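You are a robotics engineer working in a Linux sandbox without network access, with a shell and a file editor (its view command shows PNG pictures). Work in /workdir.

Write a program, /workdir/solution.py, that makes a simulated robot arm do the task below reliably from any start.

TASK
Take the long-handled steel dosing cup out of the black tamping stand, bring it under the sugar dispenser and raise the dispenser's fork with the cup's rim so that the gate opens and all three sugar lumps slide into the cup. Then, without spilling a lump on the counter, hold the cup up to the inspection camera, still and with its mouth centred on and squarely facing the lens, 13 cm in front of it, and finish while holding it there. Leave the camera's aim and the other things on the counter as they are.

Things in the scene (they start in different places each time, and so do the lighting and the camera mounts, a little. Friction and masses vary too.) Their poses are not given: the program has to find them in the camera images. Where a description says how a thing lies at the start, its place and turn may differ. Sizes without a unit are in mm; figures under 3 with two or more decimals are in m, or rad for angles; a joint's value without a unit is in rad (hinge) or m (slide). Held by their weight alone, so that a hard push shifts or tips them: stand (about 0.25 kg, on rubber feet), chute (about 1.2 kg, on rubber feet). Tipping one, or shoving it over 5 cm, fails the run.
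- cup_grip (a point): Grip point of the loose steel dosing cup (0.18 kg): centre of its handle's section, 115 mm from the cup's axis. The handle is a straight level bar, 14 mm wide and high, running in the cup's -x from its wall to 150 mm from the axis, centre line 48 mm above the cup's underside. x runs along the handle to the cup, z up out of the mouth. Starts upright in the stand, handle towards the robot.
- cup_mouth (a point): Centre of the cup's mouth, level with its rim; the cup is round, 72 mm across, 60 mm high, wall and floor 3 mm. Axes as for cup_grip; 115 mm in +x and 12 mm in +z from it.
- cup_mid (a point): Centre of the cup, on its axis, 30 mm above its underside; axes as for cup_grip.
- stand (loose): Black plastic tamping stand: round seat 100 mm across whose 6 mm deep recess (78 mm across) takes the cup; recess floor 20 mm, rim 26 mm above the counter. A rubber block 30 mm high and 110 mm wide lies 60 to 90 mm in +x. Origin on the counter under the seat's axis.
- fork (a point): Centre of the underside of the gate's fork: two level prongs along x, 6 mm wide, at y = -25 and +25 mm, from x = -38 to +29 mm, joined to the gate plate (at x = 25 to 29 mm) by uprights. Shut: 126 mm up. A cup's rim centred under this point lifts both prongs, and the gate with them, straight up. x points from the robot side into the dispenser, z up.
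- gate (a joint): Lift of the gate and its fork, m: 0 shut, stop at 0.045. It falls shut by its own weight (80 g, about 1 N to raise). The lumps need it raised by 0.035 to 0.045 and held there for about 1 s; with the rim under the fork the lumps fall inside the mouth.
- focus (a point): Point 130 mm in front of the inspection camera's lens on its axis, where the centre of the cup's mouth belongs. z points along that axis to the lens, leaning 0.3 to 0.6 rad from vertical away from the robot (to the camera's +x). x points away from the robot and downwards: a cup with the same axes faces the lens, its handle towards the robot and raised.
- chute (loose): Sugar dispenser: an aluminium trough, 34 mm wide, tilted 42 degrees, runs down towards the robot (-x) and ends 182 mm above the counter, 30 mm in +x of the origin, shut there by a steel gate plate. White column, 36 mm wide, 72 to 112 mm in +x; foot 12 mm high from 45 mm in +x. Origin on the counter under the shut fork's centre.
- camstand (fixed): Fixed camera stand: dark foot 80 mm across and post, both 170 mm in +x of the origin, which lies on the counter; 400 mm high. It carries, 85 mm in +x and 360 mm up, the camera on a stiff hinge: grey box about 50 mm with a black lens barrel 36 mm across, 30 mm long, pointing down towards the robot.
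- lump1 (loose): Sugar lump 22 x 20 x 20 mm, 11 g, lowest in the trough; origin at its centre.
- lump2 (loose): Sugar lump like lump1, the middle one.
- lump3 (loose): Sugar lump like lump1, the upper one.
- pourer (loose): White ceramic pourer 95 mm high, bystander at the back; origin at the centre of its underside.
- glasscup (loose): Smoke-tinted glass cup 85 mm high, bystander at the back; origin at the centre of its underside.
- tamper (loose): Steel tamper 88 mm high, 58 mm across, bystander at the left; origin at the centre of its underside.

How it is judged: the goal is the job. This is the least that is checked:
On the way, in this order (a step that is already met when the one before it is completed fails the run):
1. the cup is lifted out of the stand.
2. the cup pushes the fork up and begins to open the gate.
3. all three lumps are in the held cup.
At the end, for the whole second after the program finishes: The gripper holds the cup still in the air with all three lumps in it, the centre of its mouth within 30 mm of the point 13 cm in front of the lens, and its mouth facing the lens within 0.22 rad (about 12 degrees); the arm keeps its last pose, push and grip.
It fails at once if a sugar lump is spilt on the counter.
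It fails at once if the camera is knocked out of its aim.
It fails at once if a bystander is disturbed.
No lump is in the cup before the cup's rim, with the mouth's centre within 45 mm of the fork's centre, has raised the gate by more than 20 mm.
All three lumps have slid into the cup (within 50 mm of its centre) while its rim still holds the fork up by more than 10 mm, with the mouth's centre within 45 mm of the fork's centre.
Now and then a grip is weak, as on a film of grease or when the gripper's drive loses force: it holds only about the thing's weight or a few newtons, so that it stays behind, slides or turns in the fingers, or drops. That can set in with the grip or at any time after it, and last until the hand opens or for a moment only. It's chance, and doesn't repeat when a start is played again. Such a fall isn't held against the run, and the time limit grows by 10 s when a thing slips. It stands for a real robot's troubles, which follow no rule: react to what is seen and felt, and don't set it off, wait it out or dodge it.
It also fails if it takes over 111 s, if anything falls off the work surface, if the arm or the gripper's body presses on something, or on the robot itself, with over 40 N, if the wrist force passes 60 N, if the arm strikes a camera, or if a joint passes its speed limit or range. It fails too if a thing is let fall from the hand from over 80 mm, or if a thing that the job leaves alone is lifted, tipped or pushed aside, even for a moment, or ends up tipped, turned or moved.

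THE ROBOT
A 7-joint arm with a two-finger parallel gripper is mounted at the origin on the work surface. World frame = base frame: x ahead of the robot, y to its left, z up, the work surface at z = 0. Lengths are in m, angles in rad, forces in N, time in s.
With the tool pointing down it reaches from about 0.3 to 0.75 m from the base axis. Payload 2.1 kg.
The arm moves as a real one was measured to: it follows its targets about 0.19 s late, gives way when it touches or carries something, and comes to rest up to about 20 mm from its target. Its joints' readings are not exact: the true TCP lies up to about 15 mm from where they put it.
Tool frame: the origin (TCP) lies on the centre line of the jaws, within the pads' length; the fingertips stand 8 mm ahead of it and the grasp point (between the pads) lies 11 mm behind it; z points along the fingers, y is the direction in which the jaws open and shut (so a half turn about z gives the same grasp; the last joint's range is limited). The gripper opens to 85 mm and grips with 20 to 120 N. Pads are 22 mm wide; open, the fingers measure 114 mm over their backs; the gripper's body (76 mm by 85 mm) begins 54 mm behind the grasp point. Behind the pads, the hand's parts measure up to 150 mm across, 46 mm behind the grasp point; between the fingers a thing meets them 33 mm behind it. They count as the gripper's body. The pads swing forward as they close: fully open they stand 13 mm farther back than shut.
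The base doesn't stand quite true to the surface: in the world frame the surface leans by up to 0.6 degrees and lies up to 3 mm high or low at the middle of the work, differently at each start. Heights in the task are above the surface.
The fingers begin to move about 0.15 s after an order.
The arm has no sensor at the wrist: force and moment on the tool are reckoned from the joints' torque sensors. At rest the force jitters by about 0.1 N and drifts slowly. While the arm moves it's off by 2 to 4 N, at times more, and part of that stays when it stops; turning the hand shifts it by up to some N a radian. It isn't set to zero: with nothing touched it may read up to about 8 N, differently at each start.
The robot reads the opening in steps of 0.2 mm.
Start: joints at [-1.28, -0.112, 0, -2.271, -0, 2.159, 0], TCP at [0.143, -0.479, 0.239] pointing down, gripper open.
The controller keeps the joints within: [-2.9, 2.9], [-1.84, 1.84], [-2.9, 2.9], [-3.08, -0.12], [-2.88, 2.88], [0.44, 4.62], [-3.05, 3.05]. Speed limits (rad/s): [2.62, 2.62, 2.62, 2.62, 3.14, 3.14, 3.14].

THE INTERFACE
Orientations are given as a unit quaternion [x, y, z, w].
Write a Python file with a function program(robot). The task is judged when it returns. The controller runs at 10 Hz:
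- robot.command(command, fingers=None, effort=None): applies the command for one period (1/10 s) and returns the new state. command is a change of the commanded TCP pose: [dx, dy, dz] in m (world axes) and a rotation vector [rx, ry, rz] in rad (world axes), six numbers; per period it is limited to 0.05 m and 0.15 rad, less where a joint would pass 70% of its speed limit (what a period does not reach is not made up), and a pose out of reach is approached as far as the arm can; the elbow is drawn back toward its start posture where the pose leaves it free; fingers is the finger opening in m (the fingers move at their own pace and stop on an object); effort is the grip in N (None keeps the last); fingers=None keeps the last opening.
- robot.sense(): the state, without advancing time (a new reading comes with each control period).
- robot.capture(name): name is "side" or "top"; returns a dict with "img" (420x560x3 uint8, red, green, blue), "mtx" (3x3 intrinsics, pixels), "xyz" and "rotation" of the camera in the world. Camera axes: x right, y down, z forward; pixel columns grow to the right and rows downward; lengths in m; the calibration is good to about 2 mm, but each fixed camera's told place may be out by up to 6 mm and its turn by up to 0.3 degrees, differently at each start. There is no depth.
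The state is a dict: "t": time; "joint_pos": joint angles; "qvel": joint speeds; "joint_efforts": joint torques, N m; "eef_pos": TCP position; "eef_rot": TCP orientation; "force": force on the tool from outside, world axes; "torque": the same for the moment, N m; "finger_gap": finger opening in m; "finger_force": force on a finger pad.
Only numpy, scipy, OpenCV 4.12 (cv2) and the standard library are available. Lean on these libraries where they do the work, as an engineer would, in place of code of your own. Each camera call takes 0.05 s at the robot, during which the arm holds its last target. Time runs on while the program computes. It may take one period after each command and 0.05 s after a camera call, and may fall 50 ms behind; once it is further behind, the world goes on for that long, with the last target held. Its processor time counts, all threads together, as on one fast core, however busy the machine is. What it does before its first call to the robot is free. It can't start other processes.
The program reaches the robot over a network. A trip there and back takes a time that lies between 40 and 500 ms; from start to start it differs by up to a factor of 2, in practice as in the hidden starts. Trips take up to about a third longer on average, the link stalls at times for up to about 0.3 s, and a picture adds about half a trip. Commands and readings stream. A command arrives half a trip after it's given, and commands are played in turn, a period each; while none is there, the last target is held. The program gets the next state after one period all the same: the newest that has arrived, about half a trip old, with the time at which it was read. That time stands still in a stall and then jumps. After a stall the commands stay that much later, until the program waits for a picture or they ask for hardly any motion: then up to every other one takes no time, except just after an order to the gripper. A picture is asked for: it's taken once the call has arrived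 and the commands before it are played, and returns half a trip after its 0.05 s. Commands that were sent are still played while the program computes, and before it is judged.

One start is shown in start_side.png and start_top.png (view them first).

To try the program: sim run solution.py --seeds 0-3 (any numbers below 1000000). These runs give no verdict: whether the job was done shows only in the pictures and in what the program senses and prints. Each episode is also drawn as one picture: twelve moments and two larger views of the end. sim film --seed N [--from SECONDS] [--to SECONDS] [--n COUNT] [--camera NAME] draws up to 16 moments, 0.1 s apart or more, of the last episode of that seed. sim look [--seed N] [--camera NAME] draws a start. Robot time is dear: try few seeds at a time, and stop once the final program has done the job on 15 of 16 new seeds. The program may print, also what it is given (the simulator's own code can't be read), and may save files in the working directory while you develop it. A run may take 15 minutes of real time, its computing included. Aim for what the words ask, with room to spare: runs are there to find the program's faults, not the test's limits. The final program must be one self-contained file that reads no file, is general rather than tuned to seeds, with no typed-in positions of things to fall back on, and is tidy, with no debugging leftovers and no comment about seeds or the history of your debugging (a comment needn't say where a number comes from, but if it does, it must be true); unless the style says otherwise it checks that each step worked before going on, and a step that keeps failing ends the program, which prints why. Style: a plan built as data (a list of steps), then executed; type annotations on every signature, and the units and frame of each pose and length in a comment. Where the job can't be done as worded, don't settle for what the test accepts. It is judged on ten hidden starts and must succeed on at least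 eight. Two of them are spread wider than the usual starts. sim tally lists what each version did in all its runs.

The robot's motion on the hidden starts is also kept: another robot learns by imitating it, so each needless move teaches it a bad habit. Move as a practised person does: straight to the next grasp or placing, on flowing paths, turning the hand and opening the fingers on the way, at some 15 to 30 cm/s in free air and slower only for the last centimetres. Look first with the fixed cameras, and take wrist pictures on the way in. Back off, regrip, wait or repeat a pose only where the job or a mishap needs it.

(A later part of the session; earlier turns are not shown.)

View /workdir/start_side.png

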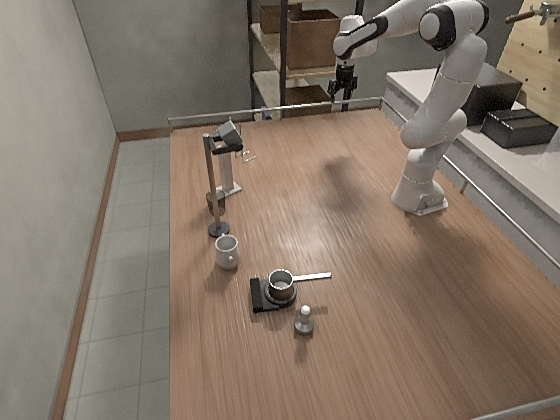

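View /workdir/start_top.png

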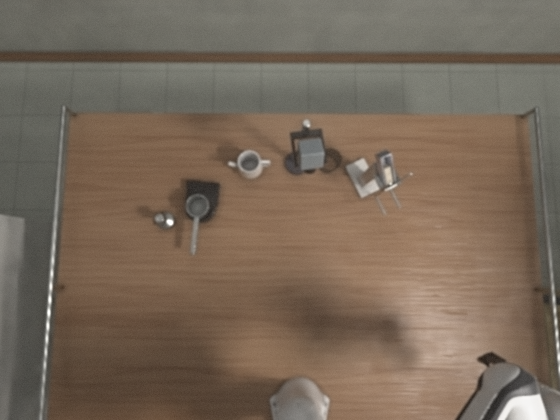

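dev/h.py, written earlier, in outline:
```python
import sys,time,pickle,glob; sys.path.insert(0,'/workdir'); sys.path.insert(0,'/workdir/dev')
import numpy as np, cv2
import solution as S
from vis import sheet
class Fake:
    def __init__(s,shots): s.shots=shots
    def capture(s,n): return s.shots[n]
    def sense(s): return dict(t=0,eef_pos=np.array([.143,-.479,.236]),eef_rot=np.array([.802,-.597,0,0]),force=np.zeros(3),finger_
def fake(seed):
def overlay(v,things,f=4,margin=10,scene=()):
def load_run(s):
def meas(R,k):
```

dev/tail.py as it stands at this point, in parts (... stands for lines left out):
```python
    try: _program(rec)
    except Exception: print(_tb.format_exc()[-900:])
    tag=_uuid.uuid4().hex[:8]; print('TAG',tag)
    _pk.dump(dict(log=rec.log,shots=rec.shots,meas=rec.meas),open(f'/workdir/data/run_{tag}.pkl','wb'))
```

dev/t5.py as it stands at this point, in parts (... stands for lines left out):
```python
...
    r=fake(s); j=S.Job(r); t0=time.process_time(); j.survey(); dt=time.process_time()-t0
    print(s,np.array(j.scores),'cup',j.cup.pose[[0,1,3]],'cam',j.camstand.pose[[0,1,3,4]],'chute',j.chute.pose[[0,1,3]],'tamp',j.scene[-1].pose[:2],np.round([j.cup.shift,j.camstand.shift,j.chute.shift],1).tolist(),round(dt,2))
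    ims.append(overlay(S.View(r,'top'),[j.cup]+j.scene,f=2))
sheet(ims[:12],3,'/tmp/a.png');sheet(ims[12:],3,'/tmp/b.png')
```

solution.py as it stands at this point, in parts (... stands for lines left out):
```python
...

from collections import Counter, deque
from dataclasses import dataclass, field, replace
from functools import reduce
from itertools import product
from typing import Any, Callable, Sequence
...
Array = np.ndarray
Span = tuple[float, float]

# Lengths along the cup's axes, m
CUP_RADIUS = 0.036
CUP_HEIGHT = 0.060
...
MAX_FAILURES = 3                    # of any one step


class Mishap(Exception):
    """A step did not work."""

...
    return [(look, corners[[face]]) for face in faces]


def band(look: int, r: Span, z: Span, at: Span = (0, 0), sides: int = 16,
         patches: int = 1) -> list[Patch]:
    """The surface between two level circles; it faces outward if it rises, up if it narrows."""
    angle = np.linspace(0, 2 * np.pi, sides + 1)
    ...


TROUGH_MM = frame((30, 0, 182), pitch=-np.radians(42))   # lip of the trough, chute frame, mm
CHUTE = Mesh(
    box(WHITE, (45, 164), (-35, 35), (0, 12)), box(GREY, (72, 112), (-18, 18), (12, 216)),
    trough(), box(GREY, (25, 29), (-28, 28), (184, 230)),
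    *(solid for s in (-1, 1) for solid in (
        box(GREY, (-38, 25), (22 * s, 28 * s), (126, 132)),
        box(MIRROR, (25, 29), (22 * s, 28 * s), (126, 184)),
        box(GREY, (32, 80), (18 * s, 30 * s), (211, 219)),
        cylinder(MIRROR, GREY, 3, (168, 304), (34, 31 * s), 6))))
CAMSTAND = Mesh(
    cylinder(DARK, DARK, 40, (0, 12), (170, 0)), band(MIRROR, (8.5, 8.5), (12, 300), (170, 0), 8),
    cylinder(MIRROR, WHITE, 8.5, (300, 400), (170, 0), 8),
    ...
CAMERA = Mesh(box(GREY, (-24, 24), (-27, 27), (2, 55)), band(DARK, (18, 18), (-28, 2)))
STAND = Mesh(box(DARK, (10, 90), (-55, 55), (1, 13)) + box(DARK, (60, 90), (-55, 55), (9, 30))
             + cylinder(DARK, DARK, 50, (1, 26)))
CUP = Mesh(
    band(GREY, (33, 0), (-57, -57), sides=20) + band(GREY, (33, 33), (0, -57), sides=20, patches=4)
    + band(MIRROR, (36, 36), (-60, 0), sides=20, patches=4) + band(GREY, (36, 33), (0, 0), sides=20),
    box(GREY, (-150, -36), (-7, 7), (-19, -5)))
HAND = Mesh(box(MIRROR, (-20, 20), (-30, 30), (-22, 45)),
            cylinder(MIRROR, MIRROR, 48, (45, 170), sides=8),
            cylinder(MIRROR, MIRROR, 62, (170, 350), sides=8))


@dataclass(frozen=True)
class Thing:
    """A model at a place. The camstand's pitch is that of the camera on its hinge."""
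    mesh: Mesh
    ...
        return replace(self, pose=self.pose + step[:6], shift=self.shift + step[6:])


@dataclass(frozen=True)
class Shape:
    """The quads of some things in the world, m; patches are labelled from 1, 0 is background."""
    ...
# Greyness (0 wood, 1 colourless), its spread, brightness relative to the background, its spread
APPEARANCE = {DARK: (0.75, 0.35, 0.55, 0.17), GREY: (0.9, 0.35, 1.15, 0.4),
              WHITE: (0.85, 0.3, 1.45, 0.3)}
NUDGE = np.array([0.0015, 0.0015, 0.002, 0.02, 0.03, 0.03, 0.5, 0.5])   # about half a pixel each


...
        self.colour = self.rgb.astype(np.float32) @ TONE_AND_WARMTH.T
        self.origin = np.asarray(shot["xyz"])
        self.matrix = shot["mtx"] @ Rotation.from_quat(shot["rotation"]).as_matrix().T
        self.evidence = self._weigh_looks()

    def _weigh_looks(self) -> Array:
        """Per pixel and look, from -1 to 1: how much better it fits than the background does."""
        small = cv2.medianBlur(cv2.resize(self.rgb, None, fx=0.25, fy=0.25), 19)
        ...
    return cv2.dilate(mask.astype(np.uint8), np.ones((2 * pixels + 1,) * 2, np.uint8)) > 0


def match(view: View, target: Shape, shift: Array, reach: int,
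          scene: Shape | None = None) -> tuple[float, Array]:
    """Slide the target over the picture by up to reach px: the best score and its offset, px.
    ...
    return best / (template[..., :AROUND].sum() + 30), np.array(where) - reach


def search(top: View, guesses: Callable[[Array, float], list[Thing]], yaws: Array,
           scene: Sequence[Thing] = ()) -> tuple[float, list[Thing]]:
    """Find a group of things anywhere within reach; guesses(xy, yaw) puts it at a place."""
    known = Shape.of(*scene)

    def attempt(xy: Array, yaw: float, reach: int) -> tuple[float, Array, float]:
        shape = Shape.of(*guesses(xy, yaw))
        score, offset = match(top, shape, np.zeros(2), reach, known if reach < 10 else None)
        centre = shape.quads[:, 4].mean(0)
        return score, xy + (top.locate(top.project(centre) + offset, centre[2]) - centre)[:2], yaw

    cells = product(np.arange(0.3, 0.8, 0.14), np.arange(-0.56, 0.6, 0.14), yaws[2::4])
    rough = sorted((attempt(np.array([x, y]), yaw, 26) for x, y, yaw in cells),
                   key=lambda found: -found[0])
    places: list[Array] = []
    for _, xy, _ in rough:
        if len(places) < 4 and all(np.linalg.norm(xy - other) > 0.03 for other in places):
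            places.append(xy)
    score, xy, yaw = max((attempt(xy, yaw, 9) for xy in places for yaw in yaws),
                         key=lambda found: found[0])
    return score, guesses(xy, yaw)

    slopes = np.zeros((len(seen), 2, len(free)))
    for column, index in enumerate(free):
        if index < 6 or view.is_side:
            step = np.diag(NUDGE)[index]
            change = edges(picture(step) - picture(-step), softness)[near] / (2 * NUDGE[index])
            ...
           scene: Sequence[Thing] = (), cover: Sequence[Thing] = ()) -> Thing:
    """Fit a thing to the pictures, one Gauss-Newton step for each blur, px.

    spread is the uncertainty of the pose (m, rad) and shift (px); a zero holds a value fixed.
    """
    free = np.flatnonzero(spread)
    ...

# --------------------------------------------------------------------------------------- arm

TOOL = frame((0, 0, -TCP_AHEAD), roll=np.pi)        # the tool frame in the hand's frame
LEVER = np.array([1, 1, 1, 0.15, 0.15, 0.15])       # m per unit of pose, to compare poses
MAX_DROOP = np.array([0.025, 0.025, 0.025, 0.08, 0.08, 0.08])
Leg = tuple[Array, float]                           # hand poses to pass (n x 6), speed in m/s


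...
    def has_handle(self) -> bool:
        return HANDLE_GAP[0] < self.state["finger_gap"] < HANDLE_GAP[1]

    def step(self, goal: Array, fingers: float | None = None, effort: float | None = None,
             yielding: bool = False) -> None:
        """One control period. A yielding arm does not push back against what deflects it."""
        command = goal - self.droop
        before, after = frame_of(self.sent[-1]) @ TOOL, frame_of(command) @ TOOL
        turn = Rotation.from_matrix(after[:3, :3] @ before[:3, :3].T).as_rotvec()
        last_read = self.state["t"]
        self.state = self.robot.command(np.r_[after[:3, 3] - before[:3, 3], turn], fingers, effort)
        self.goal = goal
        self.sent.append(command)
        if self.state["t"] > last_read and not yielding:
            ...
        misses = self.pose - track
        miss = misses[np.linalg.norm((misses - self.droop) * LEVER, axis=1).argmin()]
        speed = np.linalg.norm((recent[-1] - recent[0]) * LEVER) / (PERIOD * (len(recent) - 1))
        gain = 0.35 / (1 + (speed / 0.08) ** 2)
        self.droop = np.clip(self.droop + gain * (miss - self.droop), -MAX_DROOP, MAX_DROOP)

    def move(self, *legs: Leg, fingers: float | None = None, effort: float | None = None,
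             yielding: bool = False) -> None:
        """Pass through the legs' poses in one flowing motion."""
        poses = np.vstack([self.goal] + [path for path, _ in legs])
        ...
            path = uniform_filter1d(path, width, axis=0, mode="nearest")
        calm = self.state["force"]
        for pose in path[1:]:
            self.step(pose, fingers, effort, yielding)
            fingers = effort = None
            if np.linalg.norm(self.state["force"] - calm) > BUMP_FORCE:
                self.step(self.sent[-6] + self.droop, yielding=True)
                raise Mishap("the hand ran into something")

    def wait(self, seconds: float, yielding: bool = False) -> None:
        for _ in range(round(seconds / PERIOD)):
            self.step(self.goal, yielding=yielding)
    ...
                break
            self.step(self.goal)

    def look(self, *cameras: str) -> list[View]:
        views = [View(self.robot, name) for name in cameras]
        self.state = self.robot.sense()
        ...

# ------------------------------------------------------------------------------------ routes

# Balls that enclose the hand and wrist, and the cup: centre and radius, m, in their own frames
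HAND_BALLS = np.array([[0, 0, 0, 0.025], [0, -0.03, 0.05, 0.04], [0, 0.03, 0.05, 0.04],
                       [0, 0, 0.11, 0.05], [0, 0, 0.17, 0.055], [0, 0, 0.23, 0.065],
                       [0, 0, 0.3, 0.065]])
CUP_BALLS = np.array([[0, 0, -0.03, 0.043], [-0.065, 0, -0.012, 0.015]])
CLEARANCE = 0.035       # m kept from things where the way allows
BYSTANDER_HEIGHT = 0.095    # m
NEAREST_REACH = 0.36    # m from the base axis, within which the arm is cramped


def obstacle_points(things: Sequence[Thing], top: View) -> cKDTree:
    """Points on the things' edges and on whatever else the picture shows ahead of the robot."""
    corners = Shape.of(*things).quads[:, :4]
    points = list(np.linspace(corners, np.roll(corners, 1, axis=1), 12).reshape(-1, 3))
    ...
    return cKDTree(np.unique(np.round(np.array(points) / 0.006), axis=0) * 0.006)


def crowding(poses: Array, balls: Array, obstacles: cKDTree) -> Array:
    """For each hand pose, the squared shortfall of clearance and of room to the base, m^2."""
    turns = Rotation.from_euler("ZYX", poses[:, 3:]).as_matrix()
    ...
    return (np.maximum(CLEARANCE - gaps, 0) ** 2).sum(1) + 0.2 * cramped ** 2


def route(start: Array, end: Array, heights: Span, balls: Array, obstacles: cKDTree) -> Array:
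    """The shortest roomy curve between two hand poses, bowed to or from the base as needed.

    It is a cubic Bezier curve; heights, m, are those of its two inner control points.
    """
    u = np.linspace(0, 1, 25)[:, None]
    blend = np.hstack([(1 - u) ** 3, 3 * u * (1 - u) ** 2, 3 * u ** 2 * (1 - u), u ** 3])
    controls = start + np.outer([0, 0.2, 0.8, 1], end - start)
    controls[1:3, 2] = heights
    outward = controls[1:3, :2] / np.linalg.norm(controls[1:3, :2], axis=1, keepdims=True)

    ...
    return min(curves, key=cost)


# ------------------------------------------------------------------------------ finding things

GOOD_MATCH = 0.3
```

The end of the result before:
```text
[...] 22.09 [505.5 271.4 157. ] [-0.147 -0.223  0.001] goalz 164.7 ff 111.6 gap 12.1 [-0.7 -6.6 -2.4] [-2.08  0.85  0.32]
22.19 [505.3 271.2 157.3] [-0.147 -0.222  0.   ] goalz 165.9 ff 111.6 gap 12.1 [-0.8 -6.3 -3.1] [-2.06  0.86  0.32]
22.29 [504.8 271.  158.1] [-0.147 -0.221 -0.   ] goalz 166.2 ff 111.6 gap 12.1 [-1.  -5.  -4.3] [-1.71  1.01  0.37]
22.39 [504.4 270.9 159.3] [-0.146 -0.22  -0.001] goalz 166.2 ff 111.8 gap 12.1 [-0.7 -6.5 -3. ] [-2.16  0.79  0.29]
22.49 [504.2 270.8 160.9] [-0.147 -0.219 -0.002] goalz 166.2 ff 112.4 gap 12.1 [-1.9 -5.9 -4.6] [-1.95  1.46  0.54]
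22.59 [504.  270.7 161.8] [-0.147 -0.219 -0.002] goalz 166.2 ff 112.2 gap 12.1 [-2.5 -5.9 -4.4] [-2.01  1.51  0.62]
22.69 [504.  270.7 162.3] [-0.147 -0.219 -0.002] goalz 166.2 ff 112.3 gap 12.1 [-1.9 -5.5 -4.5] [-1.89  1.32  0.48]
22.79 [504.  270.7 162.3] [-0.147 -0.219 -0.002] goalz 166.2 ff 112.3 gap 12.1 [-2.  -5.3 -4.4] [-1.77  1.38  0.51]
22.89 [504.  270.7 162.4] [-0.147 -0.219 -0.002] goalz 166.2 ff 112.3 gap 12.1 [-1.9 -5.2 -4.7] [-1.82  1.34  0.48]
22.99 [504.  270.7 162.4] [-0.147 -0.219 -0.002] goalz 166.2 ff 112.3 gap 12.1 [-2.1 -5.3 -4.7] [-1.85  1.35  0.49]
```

```bash
cd /workdir; cp solution.py dev/v1.py; python3 - <<'E'
s=open('solution.py').read()
def rep(a,b):
    global s
    assert s.count(a)==1,(s.count(a),a)
    s=s.replace(a,b)
def between(a,b,new):
    global s
    i=s.index(a); j=s.index(b,i); s=s[:i]+new+s[j:]
rep("from functools import reduce","from functools import cached_property, reduce")
between("# Lengths along the cup's axes","class Mishap",'''CUP_HEIGHT = 0.060                  # m
HOLD = (-0.098, 0.0, -0.012)        # where the handle is held, m, cup frame
FAR_EDGE = (0.036, 0.0, -0.060)     # edge of the underside opposite the handle, m, cup frame
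SHALLOW = 0.006                     # m from the grasp point to the handle, towards the fingertips
LEAN = (0.12, 0.30)                 # rad that the hand leans back from the cup's axis: least, most

SEATED = 0.080                      # m from the counter to the cup's mouth, in the stand
CARRIED = 0.106                     # the same on the way: above the stand and below the fork
FORK_SHUT = 0.126                   # m from the counter to the fork
GATE_ENOUGH, GATE_AIM, GATE_STOP = 0.035, 0.041, 0.045      # m of lift
HINGE = (0.085, 0.0, 0.360)         # the camera's hinge, m, camstand frame
FOCUS_RANGE = 0.159                 # m from the hinge along the lens axis: barrel plus 13 cm

PERIOD = 0.1                        # s
FAST, CAREFUL, SLOW = 0.27, 0.12, 0.07      # m/s: free air, near things, last centimetres
TURN_RATE = 0.8                     # rad/s
OPENING = 0.060                     # m between the pads around the handle
HANDLE_GAP = (0.009, 0.021)         # m between the pads with the handle in them
EFFORT = 120.0                      # N of grip, as the cup twists the pads hard
BUMP_FORCE = 22.0                   # N of change in the force on the tool that stops a move
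MAX_FAILURES = 4                    # of any one step


''')
between("CHUTE = Mesh(","CAMSTAND = Mesh(",'''CHUTE = Mesh(
    box(WHITE, (45, 164), (-35, 35), (0, 12)), box(GREY, (72, 112), (-18, 18), (12, 216)), trough(),
    *(box(GREY, (32, 80), (18 * s, 30 * s), (211, 219)) for s in (-1, 1)),
    *(cylinder(MIRROR, GREY, 3, (168, 304), (34, 31 * s), 6) for s in (-1, 1)))
GATE = Mesh(
    box(GREY, (25, 29), (-28, 28), (184, 230)),
    *(box(MIRROR, (25, 29), (22 * s, 28 * s), (126, 184)) for s in (-1, 1)),
    *(box(GREY, (-38, 25), (22 * s, 28 * s), (126, 132)) for s in (-1, 1)))
''')
between("CUP = Mesh(","HAND = Mesh(",'''CUP = Mesh(
    band(GREY, (33, 0), (-57, -57)) + band(GREY, (33, 33), (0, -57), patches=4)
    + band(MIRROR, (36, 36), (-60, 0), patches=4) + band(GREY, (36, 33), (0, 0)),
    box(MIRROR, (-150, -36), (-7, 7), (-19, -5))[:5] + box(GREY, (-150, -36), (-7, 7), (-19, -5))[5:])
''')
rep("sides: int = 16,\n         patches","sides: int = 20,\n         patches")
between("HAND = Mesh(","@dataclass(frozen=True)\nclass Shape",'''HAND = Mesh(box(MIRROR, (-22, 20), (-30, 30), (-22, 45)),
            cylinder(MIRROR, MIRROR, 45, (45, 155), sides=8),
            box(MIRROR, (10, 75), (-75, -10), (155, 210)),
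            cylinder(MIRROR, MIRROR, 58, (155, 350), sides=8))


@dataclass(frozen=True)
class Thing:
    """A model at a place."""
    mesh: Mesh
    pose: Array                 # world frame, m and rad
    joint: float = 0.0          # the camera's tilt, rad, or the gate's lift, m
    shift: Array = field(default_factory=lambda: np.zeros(2))   # side camera's error here, px

    def parts(self) -> list[tuple[Mesh, Array]]:
        """Each rigid part with its frame."""
        base = frame_of(self.pose)
        if self.mesh is CAMSTAND:
            return [(CAMSTAND, base), (CAMERA, base @ frame(HINGE, pitch=self.joint))]
        if self.mesh is CHUTE:
            return [(CHUTE, base), (GATE, base @ frame((0, 0, self.joint)))]
        return [(self.mesh, base)]

    def moved(self, step: Array) -> Thing:
        """step holds the changes of pose, joint and shift. The cup turns about its hold."""
        pose = self.pose + step[:6]
        if self.mesh is CUP:
            pose[:3] += (frame_of(self.pose) - frame_of(pose))[:3, :3] @ HOLD
        return Thing(self.mesh, pose, self.joint + step[6], self.shift + step[7:])


''')
rep("NUDGE = np.array([0.0015, 0.0015, 0.002, 0.02, 0.03, 0.03, 0.5, 0.5])   # about half a pixel each",
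    "# Steps of pose, joint and shift that each move a model by about half a pixel\nNUDGE = np.array([0.0015, 0.0015, 0.002, 0.02, 0.02, 0.03, 0.03, 0.5, 0.5])")
rep('''        self.evidence = self._weigh_looks()

    def _weigh_looks(self) -> Array:''','''
    @cached_property
    def evidence(self) -> Array:''')
rep("if index < 6 or view.is_side","if index < 7 or view.is_side")
rep("spread is the uncertainty of the pose (m, rad) and shift (px); a zero holds a value fixed.","spread is the uncertainty of the pose, joint and shift; a zero holds a value fixed.")
between("def match(","def search(",'''def slide(image: Array, template: Array, reach: int) -> tuple[float, Array]:
    """The best correlation of a template with an image reach px larger, and its offset, px."""
    _, best, _, where = cv2.minMaxLoc(cv2.matchTemplate(image, template, cv2.TM_CCORR))
    return best, np.array(where) - reach


def match_looks(top: View, target: Shape, scene: Shape, reach: int) -> tuple[float, Array]:
    """Score (about 0.5 if clear) and offset, px, of the target's greys, where it is not hidden."""
    window = top.window(target, np.zeros(2), 3)
    labels = top.draw(target + scene, np.zeros(2), window)
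    own = (labels > 0) & (labels < len(target.looks))
    used = own | (grown(own, 3) & ~grown(labels > 0, 1))
    looks = target.looks[labels * own]
    template = ((looks[..., None] == np.arange(MIRROR)) & used[..., None]).astype(np.float32)
    best, offset = slide(crop(top.evidence, window + [[-reach], [reach]]), template, reach)
    return best / (template[..., :AROUND].sum() + 30), offset


def directions(image: Array, faint: float) -> Array:
    """Edge directions as doubled-angle unit vectors, which fade below a slope of faint per px."""
    dx, dy = (np.atleast_3d(cv2.Sobel(image, cv2.CV_32F, *axis, scale=1 / 8))
              for axis in ((1, 0), (0, 1)))
    xx, yy, xy = (dx * dx).sum(2), (dy * dy).sum(2), (dx * dy).sum(2)
    return cv2.merge([xx - yy, 2 * xy]) / (xx + yy + faint ** 2)[..., None]


def match_edges(view: View, target: Shape, scene: Shape, shift: Array,
                reach: int) -> tuple[float, Array]:
    """Score (about 0.5 if clear) and offset, px, of the target's edges, where it is not hidden."""
    window = view.window(target, shift, 3)
    labels = view.draw(target + scene, shift, window, OVERSAMPLING)
    size = (window[1] - window[0]).tolist()
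    own = labels < len(target.looks)
    hidden = ~own & (view.draw(target, shift, window, OVERSAMPLING) > 0)
    tones = np.array([1, 2, 3, 0, 1], np.float32)[target.looks]
    tones = tones[view.draw(target, shift, window, OVERSAMPLING)]
    template = directions(cv2.resize(tones, size, interpolation=cv2.INTER_AREA), 0.2)
    template[grown(hidden[1::OVERSAMPLING, 1::OVERSAMPLING], 1)] = 0
    image = cv2.GaussianBlur(crop(view.colour, window + [[-reach], [reach]]), (0, 0), 0.6)
    best, offset = slide(directions(image, 0.03 * float(image[..., 0].mean())), template, reach)
    return best / (np.linalg.norm(template, axis=2).sum() + 40), offset


''')
rep("    known = Shape.of(*scene)\n\n    def attempt(xy: Array, yaw: float, reach: int)","\n    def attempt(xy: Array, yaw: float, known: Shape, reach: int)")
rep("match(top, shape, np.zeros(2), reach, known if reach < 10 else None)","match_looks(top, shape, known, reach)")
rep("rough = sorted((attempt(np.array([x, y]), yaw, 26)","nothing, others = Shape.of(), Shape.of(*scene)\n    rough = sorted((attempt(np.array([x, y]), yaw, nothing, 26)")
rep("attempt(xy, yaw, 9)","attempt(xy, yaw, others, 9)")
rep("TOOL = frame((0, 0, -TCP_AHEAD), roll=np.pi)        # the tool frame in the hand's frame","TOOL = frame((0, 0, -0.011), roll=np.pi)            # the tool frame in the hand's frame")
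rep("Leg = tuple","RISING_DROOP = 0.009                                # m that the loaded arm stays low as it rises\nLeg = tuple")
rep("gain = 0.35 / (1 + (speed / 0.08) ** 2)","gain = 0.35 * np.exp(-(speed / 0.08) ** 2)")
rep('''    def wait(self''','''    def rise(self, *legs: Leg) -> None:
        """Move up under load, allowing in advance for the joints' friction."""
        self.droop[2] = min(self.droop[2], -RISING_DROOP)
        self.move(*legs)

    def wait(self''')
between("# Balls that enclose","def obstacle_points",'''# Balls that enclose the hand and wrist, and the cup: centre and radius, m, in their own frames
HAND_BALLS = np.array([[0, 0, 0, 0.025], [0, -0.03, 0.05, 0.04], [0, 0.03, 0.05, 0.04],
                       [0, 0, 0.11, 0.05], [0, 0, 0.17, 0.05], [0.042, -0.042, 0.18, 0.04],
                       [0, 0, 0.23, 0.06], [0, 0, 0.3, 0.06]])
CUP_BALLS = np.array([[0, 0, -0.03, 0.043], [-0.065, 0, -0.012, 0.015]])
CLEARANCE = 0.035           # m kept from things where the way allows
BYSTANDER_HEIGHT = 0.095    # m
WRIST = 0.262               # m from the grasp point up the hand to the wrist
WRIST_ROOM = 0.33           # m from the base axis to the wrist, within which the arm is cramped


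''')
between("def crowding(","def route(",'''def cramping(poses: Array) -> Array:
    """For each hand pose, how much too near the base the wrist is, m."""
    wrists = poses[:, :3] + Rotation.from_euler("ZYX", poses[:, 3:]).apply([0, 0, WRIST])
    return np.maximum(WRIST_ROOM - np.hypot(wrists[:, 0], wrists[:, 1]), 0)


def crowding(poses: Array, balls: Array, obstacles: cKDTree) -> Array:
    """For each hand pose, the squared shortfall of clearance and of room to the base, m^2."""
    turns = Rotation.from_euler("ZYX", poses[:, 3:]).as_matrix()
    centres = np.einsum("nij,bj->nbi", turns, balls[:, :3]) + poses[:, None, :3]
    gaps = obstacles.query(centres, distance_upper_bound=0.1)[0] - balls[:, 3]
    return (np.maximum(CLEARANCE - gaps, 0) ** 2).sum(1) + 0.3 * cramping(poses) ** 2


''')
rep("def route(start: Array, end: Array, heights: Span,","def route(start: Array, end: Array, climb: Span,")
rep("It is a cubic Bezier curve; heights, m, are those of its two inner control points.","It is a cubic Bezier curve. climb is the share of the change in height and pitch that is done\n    at each of its two inner control points.")
rep("controls[1:3, 2] = heights","controls[1:3, [2, 4]] = (start + np.outer(climb, end - start))[:, [2, 4]]")
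s=s[:s.index("# ------------------------------------------------------------------------------ finding things")]
s+='''# ---------------------------------------------------------------------------- finding things

GOOD_LOOKS, GOOD_EDGES = 0.3, 0.25      # least scores of a match


def cup_in_stand(xy: Array, yaw: float) -> list[Thing]:
    return [Thing(STAND, np.r_[xy, 0, yaw, 0, 0]), Thing(CUP, np.r_[xy, SEATED, yaw, 0, 0])]


def loose_cup(xy: Array, yaw: float) -> list[Thing]:
    return [Thing(CUP, np.r_[xy, (CUP_HEIGHT + SEATED) / 2, yaw, 0, 0])]


def camera_stand(xy: Array, yaw: float) -> list[Thing]:
    return [Thing(CAMSTAND, np.r_[xy, 0, yaw, 0, 0], joint=0.45)]


def dispenser(xy: Array, yaw: float) -> list[Thing]:
    return [Thing(CHUTE, np.r_[xy, 0, yaw, 0, 0])]


def strike_out(top: View, things: Sequence[Thing]) -> None:
    """Keep the pixels of things that are accounted for out of later searches."""
    whole = np.array([[0, 0], top.rgb.shape[1::-1]])
    top.evidence[grown(top.draw(Shape.of(*things), np.zeros(2), whole) > 0, 2)] = 0


def find_stations(top: View, side: View) -> list[Thing]:
    """The stand, the cup in it, the camstand and the chute."""
    things: list[Thing] = []
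    for guesses in (cup_in_stand, camera_stand, dispenser):
        score, found = search(top, guesses, np.linspace(-0.8, 0.8, 13), things)
        if score < GOOD_LOOKS:
            raise Mishap(f"no {guesses.__name__.replace('_', ' ')} is in sight")
        for thing in found:
            tilt = 0.2 * (thing.mesh is CAMSTAND)
            rest = things + [other for other in found if other.mesh is CUP is not thing.mesh]
            things.append(refine(thing, [top], (0.02, 0.02, 0, 0.3, 0, 0, tilt, 0, 0),
                                 (2, 1.5, 1.2), rest))
        strike_out(top, things)
    _, shift = match_edges(side, Shape.of(*things), Shape.of(), np.zeros(2), 7)
    things = [replace(thing, shift=shift.astype(float)) for thing in things]
    for index in range(1, len(things)):
        tilt = 0.2 * (things[index].mesh is CAMSTAND)
        things[index] = refine(things[index], [top, side], (0.01, 0.01, 0, 0.2, 0, 0, tilt, 1, 1),
                               (1.3, 1, 0.8), things[:index] + things[index + 1:])
    return things


def fit_cup(views: Sequence[View], guesses: Sequence[Thing], spread: Array,
            scene: Sequence[Thing], hand: Thing) -> Thing | None:
    """The best of the guesses fitted to the pictures, or None if no cup is seen there.

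    The first guess is the likeliest; spread is the uncertainty of the hold's place, m.
    """
    known = Shape.of(hand, *scene)
    matches = np.array([[np.r_[match_edges(view, Shape.of(cup), known, cup.shift, 6)]
                         for view in views] for cup in guesses])
    scores = matches[..., 0].mean(1)
    scores[0] += 0.02
    cup, best = guesses[scores.argmax()], matches[scores.argmax()]
    LOG('  scores', matches[..., 0].T.round(2).tolist(), best[:, 1:].tolist())
    if best[:, 0].max() < GOOD_EDGES:
        return None
    mouth, rows, offsets = cup.pose[:3], [np.diag(1 / spread)], [np.zeros(3)]
    for view, (score, *offset) in zip(views, best):
        if score >= GOOD_EDGES:
            rows.append((view.project(mouth + 0.001 * np.eye(3)) - view.project(mouth)).T / 0.001)
            offsets.append(offset)
    step = np.linalg.lstsq(np.vstack(rows), np.concatenate(offsets), rcond=None)[0]
    return refine(cup.moved(np.r_[step, np.zeros(6)]), views, (*spread, 0.04, 0.08, 0, 0, 0, 0),
                  (1.5, 1.1, 0.8, 0.8), scene, [hand])


def trough_colours(top: View, chute: Thing) -> Array:
    """Tone and warmth where the three lumps lie at the start, and on the bare trough above."""
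    spots = np.array([[[along + dx, dy, 20 * (along < 90)] for dx, dy in product((-4, 0, 4), repeat=2)]
                      for along in (32, 51, 72, 112)], float)     # trough frame, mm
    pixels = top.project(transform(frame_of(chute.pose), transform(TROUGH_MM, spots) / 1000))
    return cv2.remap(top.colour, pixels.astype(np.float32), None, cv2.INTER_LINEAR).mean(1)


def lumps_remain(before: Array, now: Array) -> bool:
    """Whether any of the trough_colours still has the cream colour of sugar."""
    cream, bare = np.median(before[:3, 1] / before[:3, 0]), before[3, 1] / before[3, 0]
    return bool((now[:3, 1] / now[:3, 0] > (cream + bare) / 2).any())


def LOG(*a):
    print(*a)


# --------------------------------------------------------------------------------------- job

class Job:
    """What is known of the scene, and the steps that act on it."""

    stand: Thing
    cup: Thing              # as last seen
    camstand: Thing
    chute: Thing
    obstacles: cKDTree
    full_trough: Array      # trough_colours at the start

    def __init__(self, robot: Any) -> None:
        self.arm = Arm(robot)
        self.in_hand = np.eye(4)    # the cup's frame in the hand's, as the joints read that
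        self.lean = 0.0             # the cup's pitch in the hand when it was taken, rad
        self.taken_at: Array | None = None      # the hand's pose then, until it carries the cup off
        self.gate_aim = GATE_AIM
        self.filled = False

    @property
    def scene(self) -> list[Thing]:
        return [self.stand, self.camstand, self.chute]

    @property
    def balls(self) -> Array:
        cup = np.c_[transform(self.in_hand, CUP_BALLS[:, :3]), CUP_BALLS[:, 3]]
        return np.vstack([HAND_BALLS, cup]) if self.arm.holding else HAND_BALLS

    def hand_for(self, cup: Array) -> Array:
        """The hand's pose that puts the held cup at a pose."""
        return pose_of(frame_of(cup) @ np.linalg.inv(self.in_hand))

    def cup_at(self, hand: Array) -> Array:
        """The held cup's pose for a pose of the hand."""
        return pose_of(frame_of(hand) @ self.in_hand)

    def measure_cup(self, views: Sequence[View], near: Thing, max_turn: float) -> bool:
        """See how the cup lies in the hand, in the same terms as the thing that it is near.

        Returns whether it was seen; raises Slip if it has turned by more than max_turn, rad.
        """
        hand = self.arm.pose
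        expected = Thing(CUP, self.cup_at(hand), shift=near.shift)
        guesses = [expected.moved(swing * np.eye(9)[4]) for swing in np.arange(0, 1.3, 0.14)]
        lift = np.clip(expected.pose[2] - FORK_SHUT, 0, GATE_STOP) * (near is self.chute)
        scene = [self.stand, self.camstand, replace(self.chute, joint=lift)]
        cup = fit_cup(views, guesses, np.array([0.010, 0.010, 0.004]), scene, Thing(HAND, hand))
        if cup is None:
            LOG('  not seen')
            return False
        LOG('  delta', cup.pose - expected.pose, 'cup', cup.pose)
        self.cup = cup
        self.in_hand = np.linalg.inv(frame_of(hand)) @ frame_of(cup.pose)
        if pose_of(self.in_hand)[4] - self.lean > max_turn:
            raise Slip("the cup has turned in the fingers")
        return True

    def survey(self) -> None:
        top, side = self.arm.look("top", "side")
        self.stand, self.cup, self.camstand, self.chute = find_stations(top, side)
        self.obstacles = obstacle_points(self.scene, top)
        self.full_trough = trough_colours(top, self.chute)
        LOG('cup', self.cup.pose[[0, 1, 3]], 'cam', self.camstand.pose[[0, 1, 3]], round(self.camstand.joint, 3), 'chute', self.chute.pose[[0, 1, 3]], self.full_trough.round(0).tolist())

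    def grasp(self) -> None:
        """Take the handle from above, the hand leaning back as far as the arm has room for."""
        for lean in np.linspace(LEAN[1], LEAN[0], 7):
            self.lean = max(min(lean, self.cup.pose[4] + 0.5), -0.4)
            self.in_hand = np.linalg.inv(frame(HOLD, pitch=-self.lean) @ frame((0, 0, SHALLOW)))
            hand = self.hand_for(self.cup.pose)
            if not cramping(np.array([hand, self.hand_for(self.chute.pose)])).any():
                break
        path = route(self.arm.goal, raised(hand, 0.035), (0.1, 0.6), self.balls, self.obstacles)
        self.arm.move((path[:-2], FAST), (path[-2:], 1.5 * CAREFUL), (hand, SLOW), fingers=OPENING)
        self.arm.close()
        self.taken_at = self.arm.pose
        LOG('  grasp', self.arm.pose - hand, 'lean', round(self.lean, 2), self.arm.state['finger_gap'])
        grasped = np.r_[hand[:2], self.taken_at[2], hand[3], self.taken_at[4], hand[5]]
        self.in_hand = np.linalg.inv(frame_of(grasped)) @ frame_of(self.cup.pose)

    def lift(self) -> None:
        """Lift the cup clear and level it, and see that it came along."""
        cup = self.cup_at(self.arm.goal)
        self.arm.rise((self.hand_for(np.r_[cup[:2], cup[2] + 0.04, cup[3], 0, 0]), CAREFUL))
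        near = self.cup
        if not (self.measure_cup(self.arm.look("side"), near, 0.15)
                or self.measure_cup(self.arm.look("top", "side"), near, 0.15)):
            raise Slip("the cup is not seen in the hand")
        self.taken_at = None
        if self.lean < LEAN[0] / 2:
            raise Slip("the hand leans over the cup")

    def carry(self) -> None:
        """Bring the cup under the fork, its handle turned aside if the hand needs the room."""
        turns = np.linspace(-0.5, 0.5, 11)
        hands = np.array([self.hand_for(self.chute.pose + [0, 0, CARRIED, turn, 0, 0])
                          for turn in turns])
        end = hands[np.argmin(crowding(hands, HAND_BALLS, self.obstacles) + 0.001 * turns ** 2)]
        path = route(self.arm.goal, end, (0.3, 1), self.balls, self.obstacles)
        self.arm.move((path[:-2], FAST), (path[-2:], CAREFUL))
        if not self.measure_cup(self.arm.look("side", "top"), self.chute, 0.18):
            raise Slip("the cup is not seen under the fork")

    def fill(self) -> None:
        """Centre the rim under the fork, raise the gate and hold it until the trough is empty."""
        rim = np.r_[self.chute.pose[:2], FORK_SHUT, self.cup.pose[3], 0, 0]
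        legs = [(self.hand_for(raised(rim, lift)), SLOW) for lift in (-0.004, self.gate_aim)
                if lift > 0 or self.cup.pose[2] < FORK_SHUT + lift]
        self.arm.rise(*legs)
        self.arm.wait(0.7)
        side, top = self.arm.look("side", "top")
        LOG('  fill err', self.arm.pose - self.arm.goal, 'trough', trough_colours(top, self.chute).round(0).tolist(), self.arm.state['finger_force'])
        remain = lumps_remain(self.full_trough, trough_colours(top, self.chute))
        if not self.measure_cup([side, top], self.chute, 0.35):
            raise Slip("the cup is not seen under the fork")
        if self.cup.pose[2] < FORK_SHUT + GATE_ENOUGH - 0.002:
            raise Mishap("the gate is not up far enough")
        if remain:
            self.gate_aim += 0.003
            raise Mishap("sugar is left in the trough")
        self.filled = True

    def present(self) -> None:
        """Let the gate down and bring the mouth to the point in front of the lens."""
        start = raised(self.arm.goal, min(0.0, CARRIED + 0.003 - self.cup_at(self.arm.goal)[2]))
        path = route(start, self.hand_for(self.focus), (0, 0.3), self.balls, self.obstacles)
        self.arm.move((start, CAREFUL), (path[:-2], FAST), (path[-2:], CAREFUL))

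    @property
    def focus(self) -> Array:
        """The pose in which the cup faces the lens."""
        _, camera = self.camstand.parts()[1]
        return pose_of(camera @ frame((0, 0, -FOCUS_RANGE)))

    def aim(self) -> None:
        """Come to rest with the mouth on the lens's axis, and see that it is."""
        goal = self.hand_for(self.focus)
        if np.abs(goal - self.arm.goal).max() > 1e-6:
            self.arm.move((goal, SLOW))
        self.arm.settle(0.005, 1.0)
        seen = self.measure_cup(self.arm.look("top", "side"), self.camstand, 0.5)
        if not self.arm.has_handle:
            raise Slip("the cup has left the fingers")
        miss = self.cup.pose - self.focus
        LOG('  final', miss)
        if seen and (np.linalg.norm(miss[:3]) > 0.013 or abs(miss[4]) > 0.08):
            raise Mishap("the mouth is off the lens's axis")

    def put_down(self) -> None:
        """Stand the cup where it was taken or on a free spot, rolling it upright, and let go."""
        self.arm.wait(0.3, yielding=True)
        if self.arm.has_handle and self.taken_at is not None:
            self.arm.move((self.taken_at, SLOW))
        elif self.arm.has_handle:
            self.arm.move(*self.landing())
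        self.arm.settle(0.003, 0.8)
        self.arm.release()
        self.taken_at = None

    def landing(self) -> list[Leg]:
        """A path that sets the cup's lowest edge on the counter and turns the cup about it."""
        hand = np.r_[self.arm.goal[:4], -self.lean, 0]
        cup = self.cup_at(hand)
        grasp_point = transform(np.linalg.inv(self.in_hand), np.zeros(3))       # cup frame
        edge = transform(frame_of(cup), np.array(FAR_EDGE))

        def arc(xy: Array) -> Array:
            return np.array([np.r_[transform(frame(np.r_[xy, 0], cup[3], pitch),
                                             grasp_point - FAR_EDGE), hand[3:]]
                             for pitch in np.linspace(max(cup[4], 0), 0, 8)])

        def cost(offset: Array) -> float:
            hands = arc(edge[:2] + offset)
            standing = np.c_[transform(frame(np.r_[edge[:2] + offset, 0], cup[3]),
                                       CUP_BALLS[:, :3] - FAR_EDGE), CUP_BALLS[:, 3]]
            gaps = self.obstacles.query(standing[:, :3])[0] - standing[:, 3]
            return float(np.linalg.norm(offset) + 400 * (
                crowding(hands, HAND_BALLS, self.obstacles).mean()
                + (np.maximum(CLEARANCE - gaps, 0) ** 2).sum()))

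        offsets = np.array(list(product(np.arange(-0.14, 0.09, 0.02), np.arange(-0.16, 0.17, 0.02))))
        path = arc(edge[:2] + min(offsets, key=cost))
        above = np.r_[path[0, :2], max(min(hand[2], path[0, 2] + 0.04), path[0, 2]), path[0, 3:]]
        return [(above, CAREFUL), (path, SLOW)]

    def find_cup(self) -> None:
        """Draw the hand up and back out of the cameras' way, and find the cup where it rests."""
        up = np.r_[self.arm.goal[:2], max(self.arm.goal[2], 0.13), self.arm.goal[3:]]
        bearing = np.arctan2(up[1], up[0])
        back = np.array([0.38 * np.cos(bearing), 0.38 * np.sin(bearing), 0.19, up[3], -0.15, 0])
        self.arm.move((up, CAREFUL), (back, FAST))
        top, side = self.arm.look("top", "side")
        hand = Thing(HAND, self.arm.pose)
        strike_out(top, [self.camstand, self.chute, hand])
        yaws = self.cup.pose[3] + np.linspace(-2.4, 2.4, 33)
        score, (found,) = search(top, loose_cup, yaws, self.scene)
        mouth = top.project(found.pose[:3])
        guesses = [Thing(CUP, np.r_[top.locate(mouth, height), found.pose[3], pitch, 0],
                         shift=self.cup.shift) for height, pitch in RESTING]
        cup = fit_cup([top, side], guesses, np.array([0.01, 0.01, 0.006]), self.scene, hand)
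        LOG('  found', score, found.pose, cup and cup.pose)
        if score < GOOD_LOOKS or cup is None:
            raise Mishap("no upright cup is in sight")
        self.cup = cup


# How the cup can rest: the mouth's height, m, and its pitch, rad. It stands on the counter or in
# the stand, or has tipped back onto the end of its handle from one of them.
RESTING = ((CUP_HEIGHT, 0.0), (SEATED, 0.0), (0.069, -0.35), (0.095, -0.55), (0.11, -0.75))


# -------------------------------------------------------------------------------------- plan

@dataclass(frozen=True)
class Step:
    """An action that raises Mishap unless it finds that it worked."""
    name: str
    action: Callable[[Job], None]
    only_while_empty: bool = False


SURVEY = [Step("find the things", Job.survey)]
WORK = [Step("grasp the handle", Job.grasp),
        Step("lift the cup", Job.lift),
        Step("bring the cup under the fork", Job.carry, only_while_empty=True),
        Step("raise the fork", Job.fill, only_while_empty=True),
        Step("bring the cup to the camera", Job.present),
        Step("face the lens", Job.aim)]
RECOVERY = [Step("put the cup down", Job.put_down),
            Step("find the cup again", Job.find_cup)]


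def program(robot: Any) -> None:
    """Work through the plan. A failed step is repeated; after a slip the cup is taken anew."""
    job = Job(robot)
    plan = deque(SURVEY + WORK)
    failures: Counter[str] = Counter()
    while plan:
        step = plan.popleft()
        if step.only_while_empty and job.filled:
            continue
        try:
            step.action(job)
            LOG(f"{job.arm.state['t']:.1f} {step.name} done")
        except Mishap as mishap:
            failures[step.name] += 1
            if failures[step.name] >= MAX_FAILURES:
                print(f"Giving up: could not {step.name}, because {mishap}.")
                return
            print(f"Could not {step.name}, because {mishap}; trying again.")
            if isinstance(mishap, Slip):
                job.arm.holding = False
                plan = deque(RECOVERY + WORK)
            else:
                plan.appendleft(step)
    print("The cup is filled and held up to the camera.")
'''
rep('''    def look(self''','''    def close(self) -> None:
        """Close the fingers on the handle, letting it centre the hand."""
        self.step(self.goal, fingers=0.0)
        for _ in range(25):
            self.step(self.goal, yielding=True)
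            if self.state["finger_force"] > EFFORT / 2 or self.state["finger_gap"] < HANDLE_GAP[0]:
                break
        if not self.has_handle:
            raise Slip("the fingers did not close on the handle")
        self.holding = True

    def release(self) -> None:
        self.holding = False
        self.step(self.goal, fingers=OPENING)
        self.wait(0.4, yielding=True)

    def look(self''')
rep('''    def step(self, goal: Array, fingers: float | None = None, effort: float | None = None,
             yielding: bool = False) -> None:''','''    def step(self, goal: Array, fingers: float | None = None, yielding: bool = False) -> None:''')
rep("self.state = self.robot.command(np.r_[after[:3, 3] - before[:3, 3], turn], fingers, effort)","self.state = self.robot.command(np.r_[after[:3, 3] - before[:3, 3], turn], fingers,\n                                        None if fingers is None else EFFORT)")
rep('''    def move(self, *legs: Leg, fingers: float | None = None, effort: float | None = None,
             yielding: bool = False) -> None:''','''    def move(self, *legs: Leg, fingers: float | None = None) -> None:''')
rep('''            self.step(pose, fingers, effort, yielding)
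            fingers = effort = None''','''            self.step(pose, fingers)
            fingers = None''')
open('solution.py','w').write(s)
E
cat > dev/tail.py <<'E'

# ---- dev wrapper
import pickle as _pk, uuid as _uuid, traceback as _tb
np.set_printoptions(precision=4,suppress=True,linewidth=200)
_program=program
_NAMES={id(v):k for k,v in list(globals().items()) if isinstance(v,Mesh)}
def _ser(t): return None if t is None else (_NAMES[id(t.mesh)],t.pose,t.joint,t.shift)
class _Rec:
    def __init__(s,r): s.r=r; s.log=[]; s.shots=[]; s.meas=[]; s.job=None
    def sense(s): return s.r.sense()
    def command(s,c,fingers=None,effort=None):
        c,fingers,effort=_hook(s,c,fingers,effort)
        st=s.r.command(c,fingers,effort); a=s.job.arm
        s.log.append((np.array(c),fingers,effort,st,a.goal.copy(),a.droop.copy())); return st
    def capture(s,n):
        c=s.r.capture(n); s.shots.append((n,c,s.r.sense(),len(s.log))); return c
def _hook(s,c,f,e): return c,f,e
def program(robot):
    rec=_Rec(robot); init=Job.__init__; fh=fit_cup
    def i2(self,r): init(self,r); rec.job=self
    Job.__init__=i2
    def f2(views,guesses,spread,scene,hand):
        out=fh(views,guesses,spread,scene,hand)
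        rec.meas.append((len(rec.shots),len(views),[_ser(g) for g in guesses],spread,[_ser(t) for t in scene],_ser(hand),_ser(out))); return out
    globals()['fit_cup']=f2
    try: _program(rec)
    except BaseException: print(_tb.format_exc()[-900:])
    tag=_uuid.uuid4().hex[:8]; print('TAG',tag)
    _pk.dump(dict(log=rec.log,shots=rec.shots,meas=rec.meas),open(f'/workdir/data/run_{tag}.pkl','wb'))
E
cat > dev/t11.py <<'E'
from h import *
ims=[]
for s in ('a4','a5'):
    R=load_run(s); j=S.Job(Fake({n:c for n,c,_,_ in R['shots'][:2]})); t0=time.process_time(); j.survey(); print(time.process_time()-t0)
    for k,(n,nv,hand,in_hand,shift,scene,score,cup) in enumerate(R['meas']):
        views=[S.View(Fake({nm:c}),nm) for nm,c,_,_ in R['shots'][n-nv:n]]
        if k==0: j.in_hand=in_hand
        j.arm.state=R['shots'][n-1][2]; t0=time.process_time()
        j.measure_cup(views,[j.cup,j.chute,j.chute,j.camstand][k],9); print(time.process_time()-t0)
        for v in views: ims+=[around(v,j.cup.pose,j.cup.shift,f=5)]
    while len(ims)%4: ims.append(ims[0]*0)
sheet(ims,4,'/tmp/a.png')
E
OMP_NUM_THREADS=1 python3 dev/t11.py
```

View /tmp/a.png

```text
cup [ 0.615  0.267 -0.02 ] cam [ 0.607 -0.328 -0.02 ] 0.438 chute [ 0.6   -0.028  0.244] [[149.0, 22.0], [213.0, 30.0], [218.0, 30.0], [152.0, 9.0]]
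2.173203606
  scores [[0.52, 0.48, 0.36, 0.29, 0.29, 0.25, 0.17, 0.11, 0.1, 0.16]] [[-1.0, 1.0]]
  delta [ 0.005  0.003 -0.001 -0.015  0.028  0.   ] cup [ 0.627  0.276  0.118 -0.03   0.016  0.023]
0.06633279500000011
  scores [[0.51, 0.46, 0.41, 0.36, 0.3, 0.26, 0.2, 0.17, 0.08, 0.03], [0.41, 0.35, 0.27, 0.24, 0.2, 0.21, 0.18, 0.14, 0.09, 0.1]] [[0.0, 2.0], [1.0, 0.0]]
  delta [-0.006  0.002 -0.002  0.005 -0.014  0.   ] cup [ 0.59  -0.027  0.11   0.228  0.007 -0.019]
0.1298774090000001
  scores [[0.49, 0.47, 0.41, 0.37, 0.31, 0.24, 0.19, 0.13, 0.05, 0.01], [0.35, 0.47, 0.37, 0.26, 0.26, 0.26, 0.23, 0.17, 0.13, 0.13]] [[0.0, -1.0], [-1.0, 0.0]]
  delta [ 0.004  0.    -0.009 -0.018  0.111  0.   ] cup [ 0.609 -0.027  0.158  0.212  0.117  0.003]
0.13525470200000012
  scores [[0.48, 0.42, 0.26, 0.17, 0.1, 0.11, 0.09, 0.09, 0.09, 0.12], [0.32, 0.32, 0.27, 0.03, 0.16, 0.12, 0.08, 0.02, 0.04, 0.02]] [[-1.0, 1.0], [-3.0, 0.0]]
  delta [ 0.001  0.007 -0.003  0.02   0.006  0.   ] cup [ 0.621 -0.322  0.21  -0.024  0.464 -0.008]
0.10688140099999988
cup [ 0.571 -0.33  -0.152] cam [ 0.574 -0.073 -0.107] 0.259 chute [ 0.625  0.247 -0.139] [[169.0, 21.0], [160.0, 24.0], [188.0, 26.0], [101.0, 4.0]]
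2.0534418370000003
  scores [[0.47, 0.43, 0.3, 0.25, 0.22, 0.2, 0.18, 0.1, 0.06, 0.1]] [[-1.0, 1.0]]
  delta [ 0.004  0.004 -0.002  0.028  0.022  0.   ] cup [ 0.581 -0.33   0.109 -0.118  0.006 -0.012]
0.060641222000000106
  scores [[0.46, 0.45, 0.38, 0.31, 0.25, 0.18, 0.11, 0.1, 0.09, 0.09], [0.51, 0.42, 0.31, 0.24, 0.23, 0.22, 0.17, 0.09, 0.06, 0.06]] [[3.0, 0.0], [-2.0, -2.0]]
  delta [ 0.001 -0.01   0.001 -0.025 -0.074  0.   ] cup [ 0.625  0.245  0.108 -0.14  -0.052  0.01 ]
0.13697560399999986
  scores [[0.41, 0.46, 0.39, 0.3, 0.24, 0.24, 0.06, 0.03, 0.09, 0.21], [0.45, 0.52, 0.4, 0.29, 0.21, 0.18, 0.17, 0.13, 0.1, 0.06]] [[-1.0, 0.0], [0.0, 1.0]]
  delta [ 0.004 -0.    -0.017 -0.03   0.151  0.   ] cup [ 0.633  0.25   0.155 -0.172  0.135 -0.003]
0.12641947899999995
  scores [[0.56, 0.47, 0.32, 0.19, 0.16, 0.15, 0.11, 0.08, 0.06, 0.04], [0.46, 0.49, 0.48, 0.16, 0.14, 0.12, 0.07, 0.06, 0.13, 0.15]] [[1.0, 0.0], [-3.0, 1.0]]
  delta [ 0.     0.011  0.004  0.047 -0.     0.   ] cup [ 0.619 -0.065  0.204 -0.033  0.392  0.007]
0.10977849100000014
```

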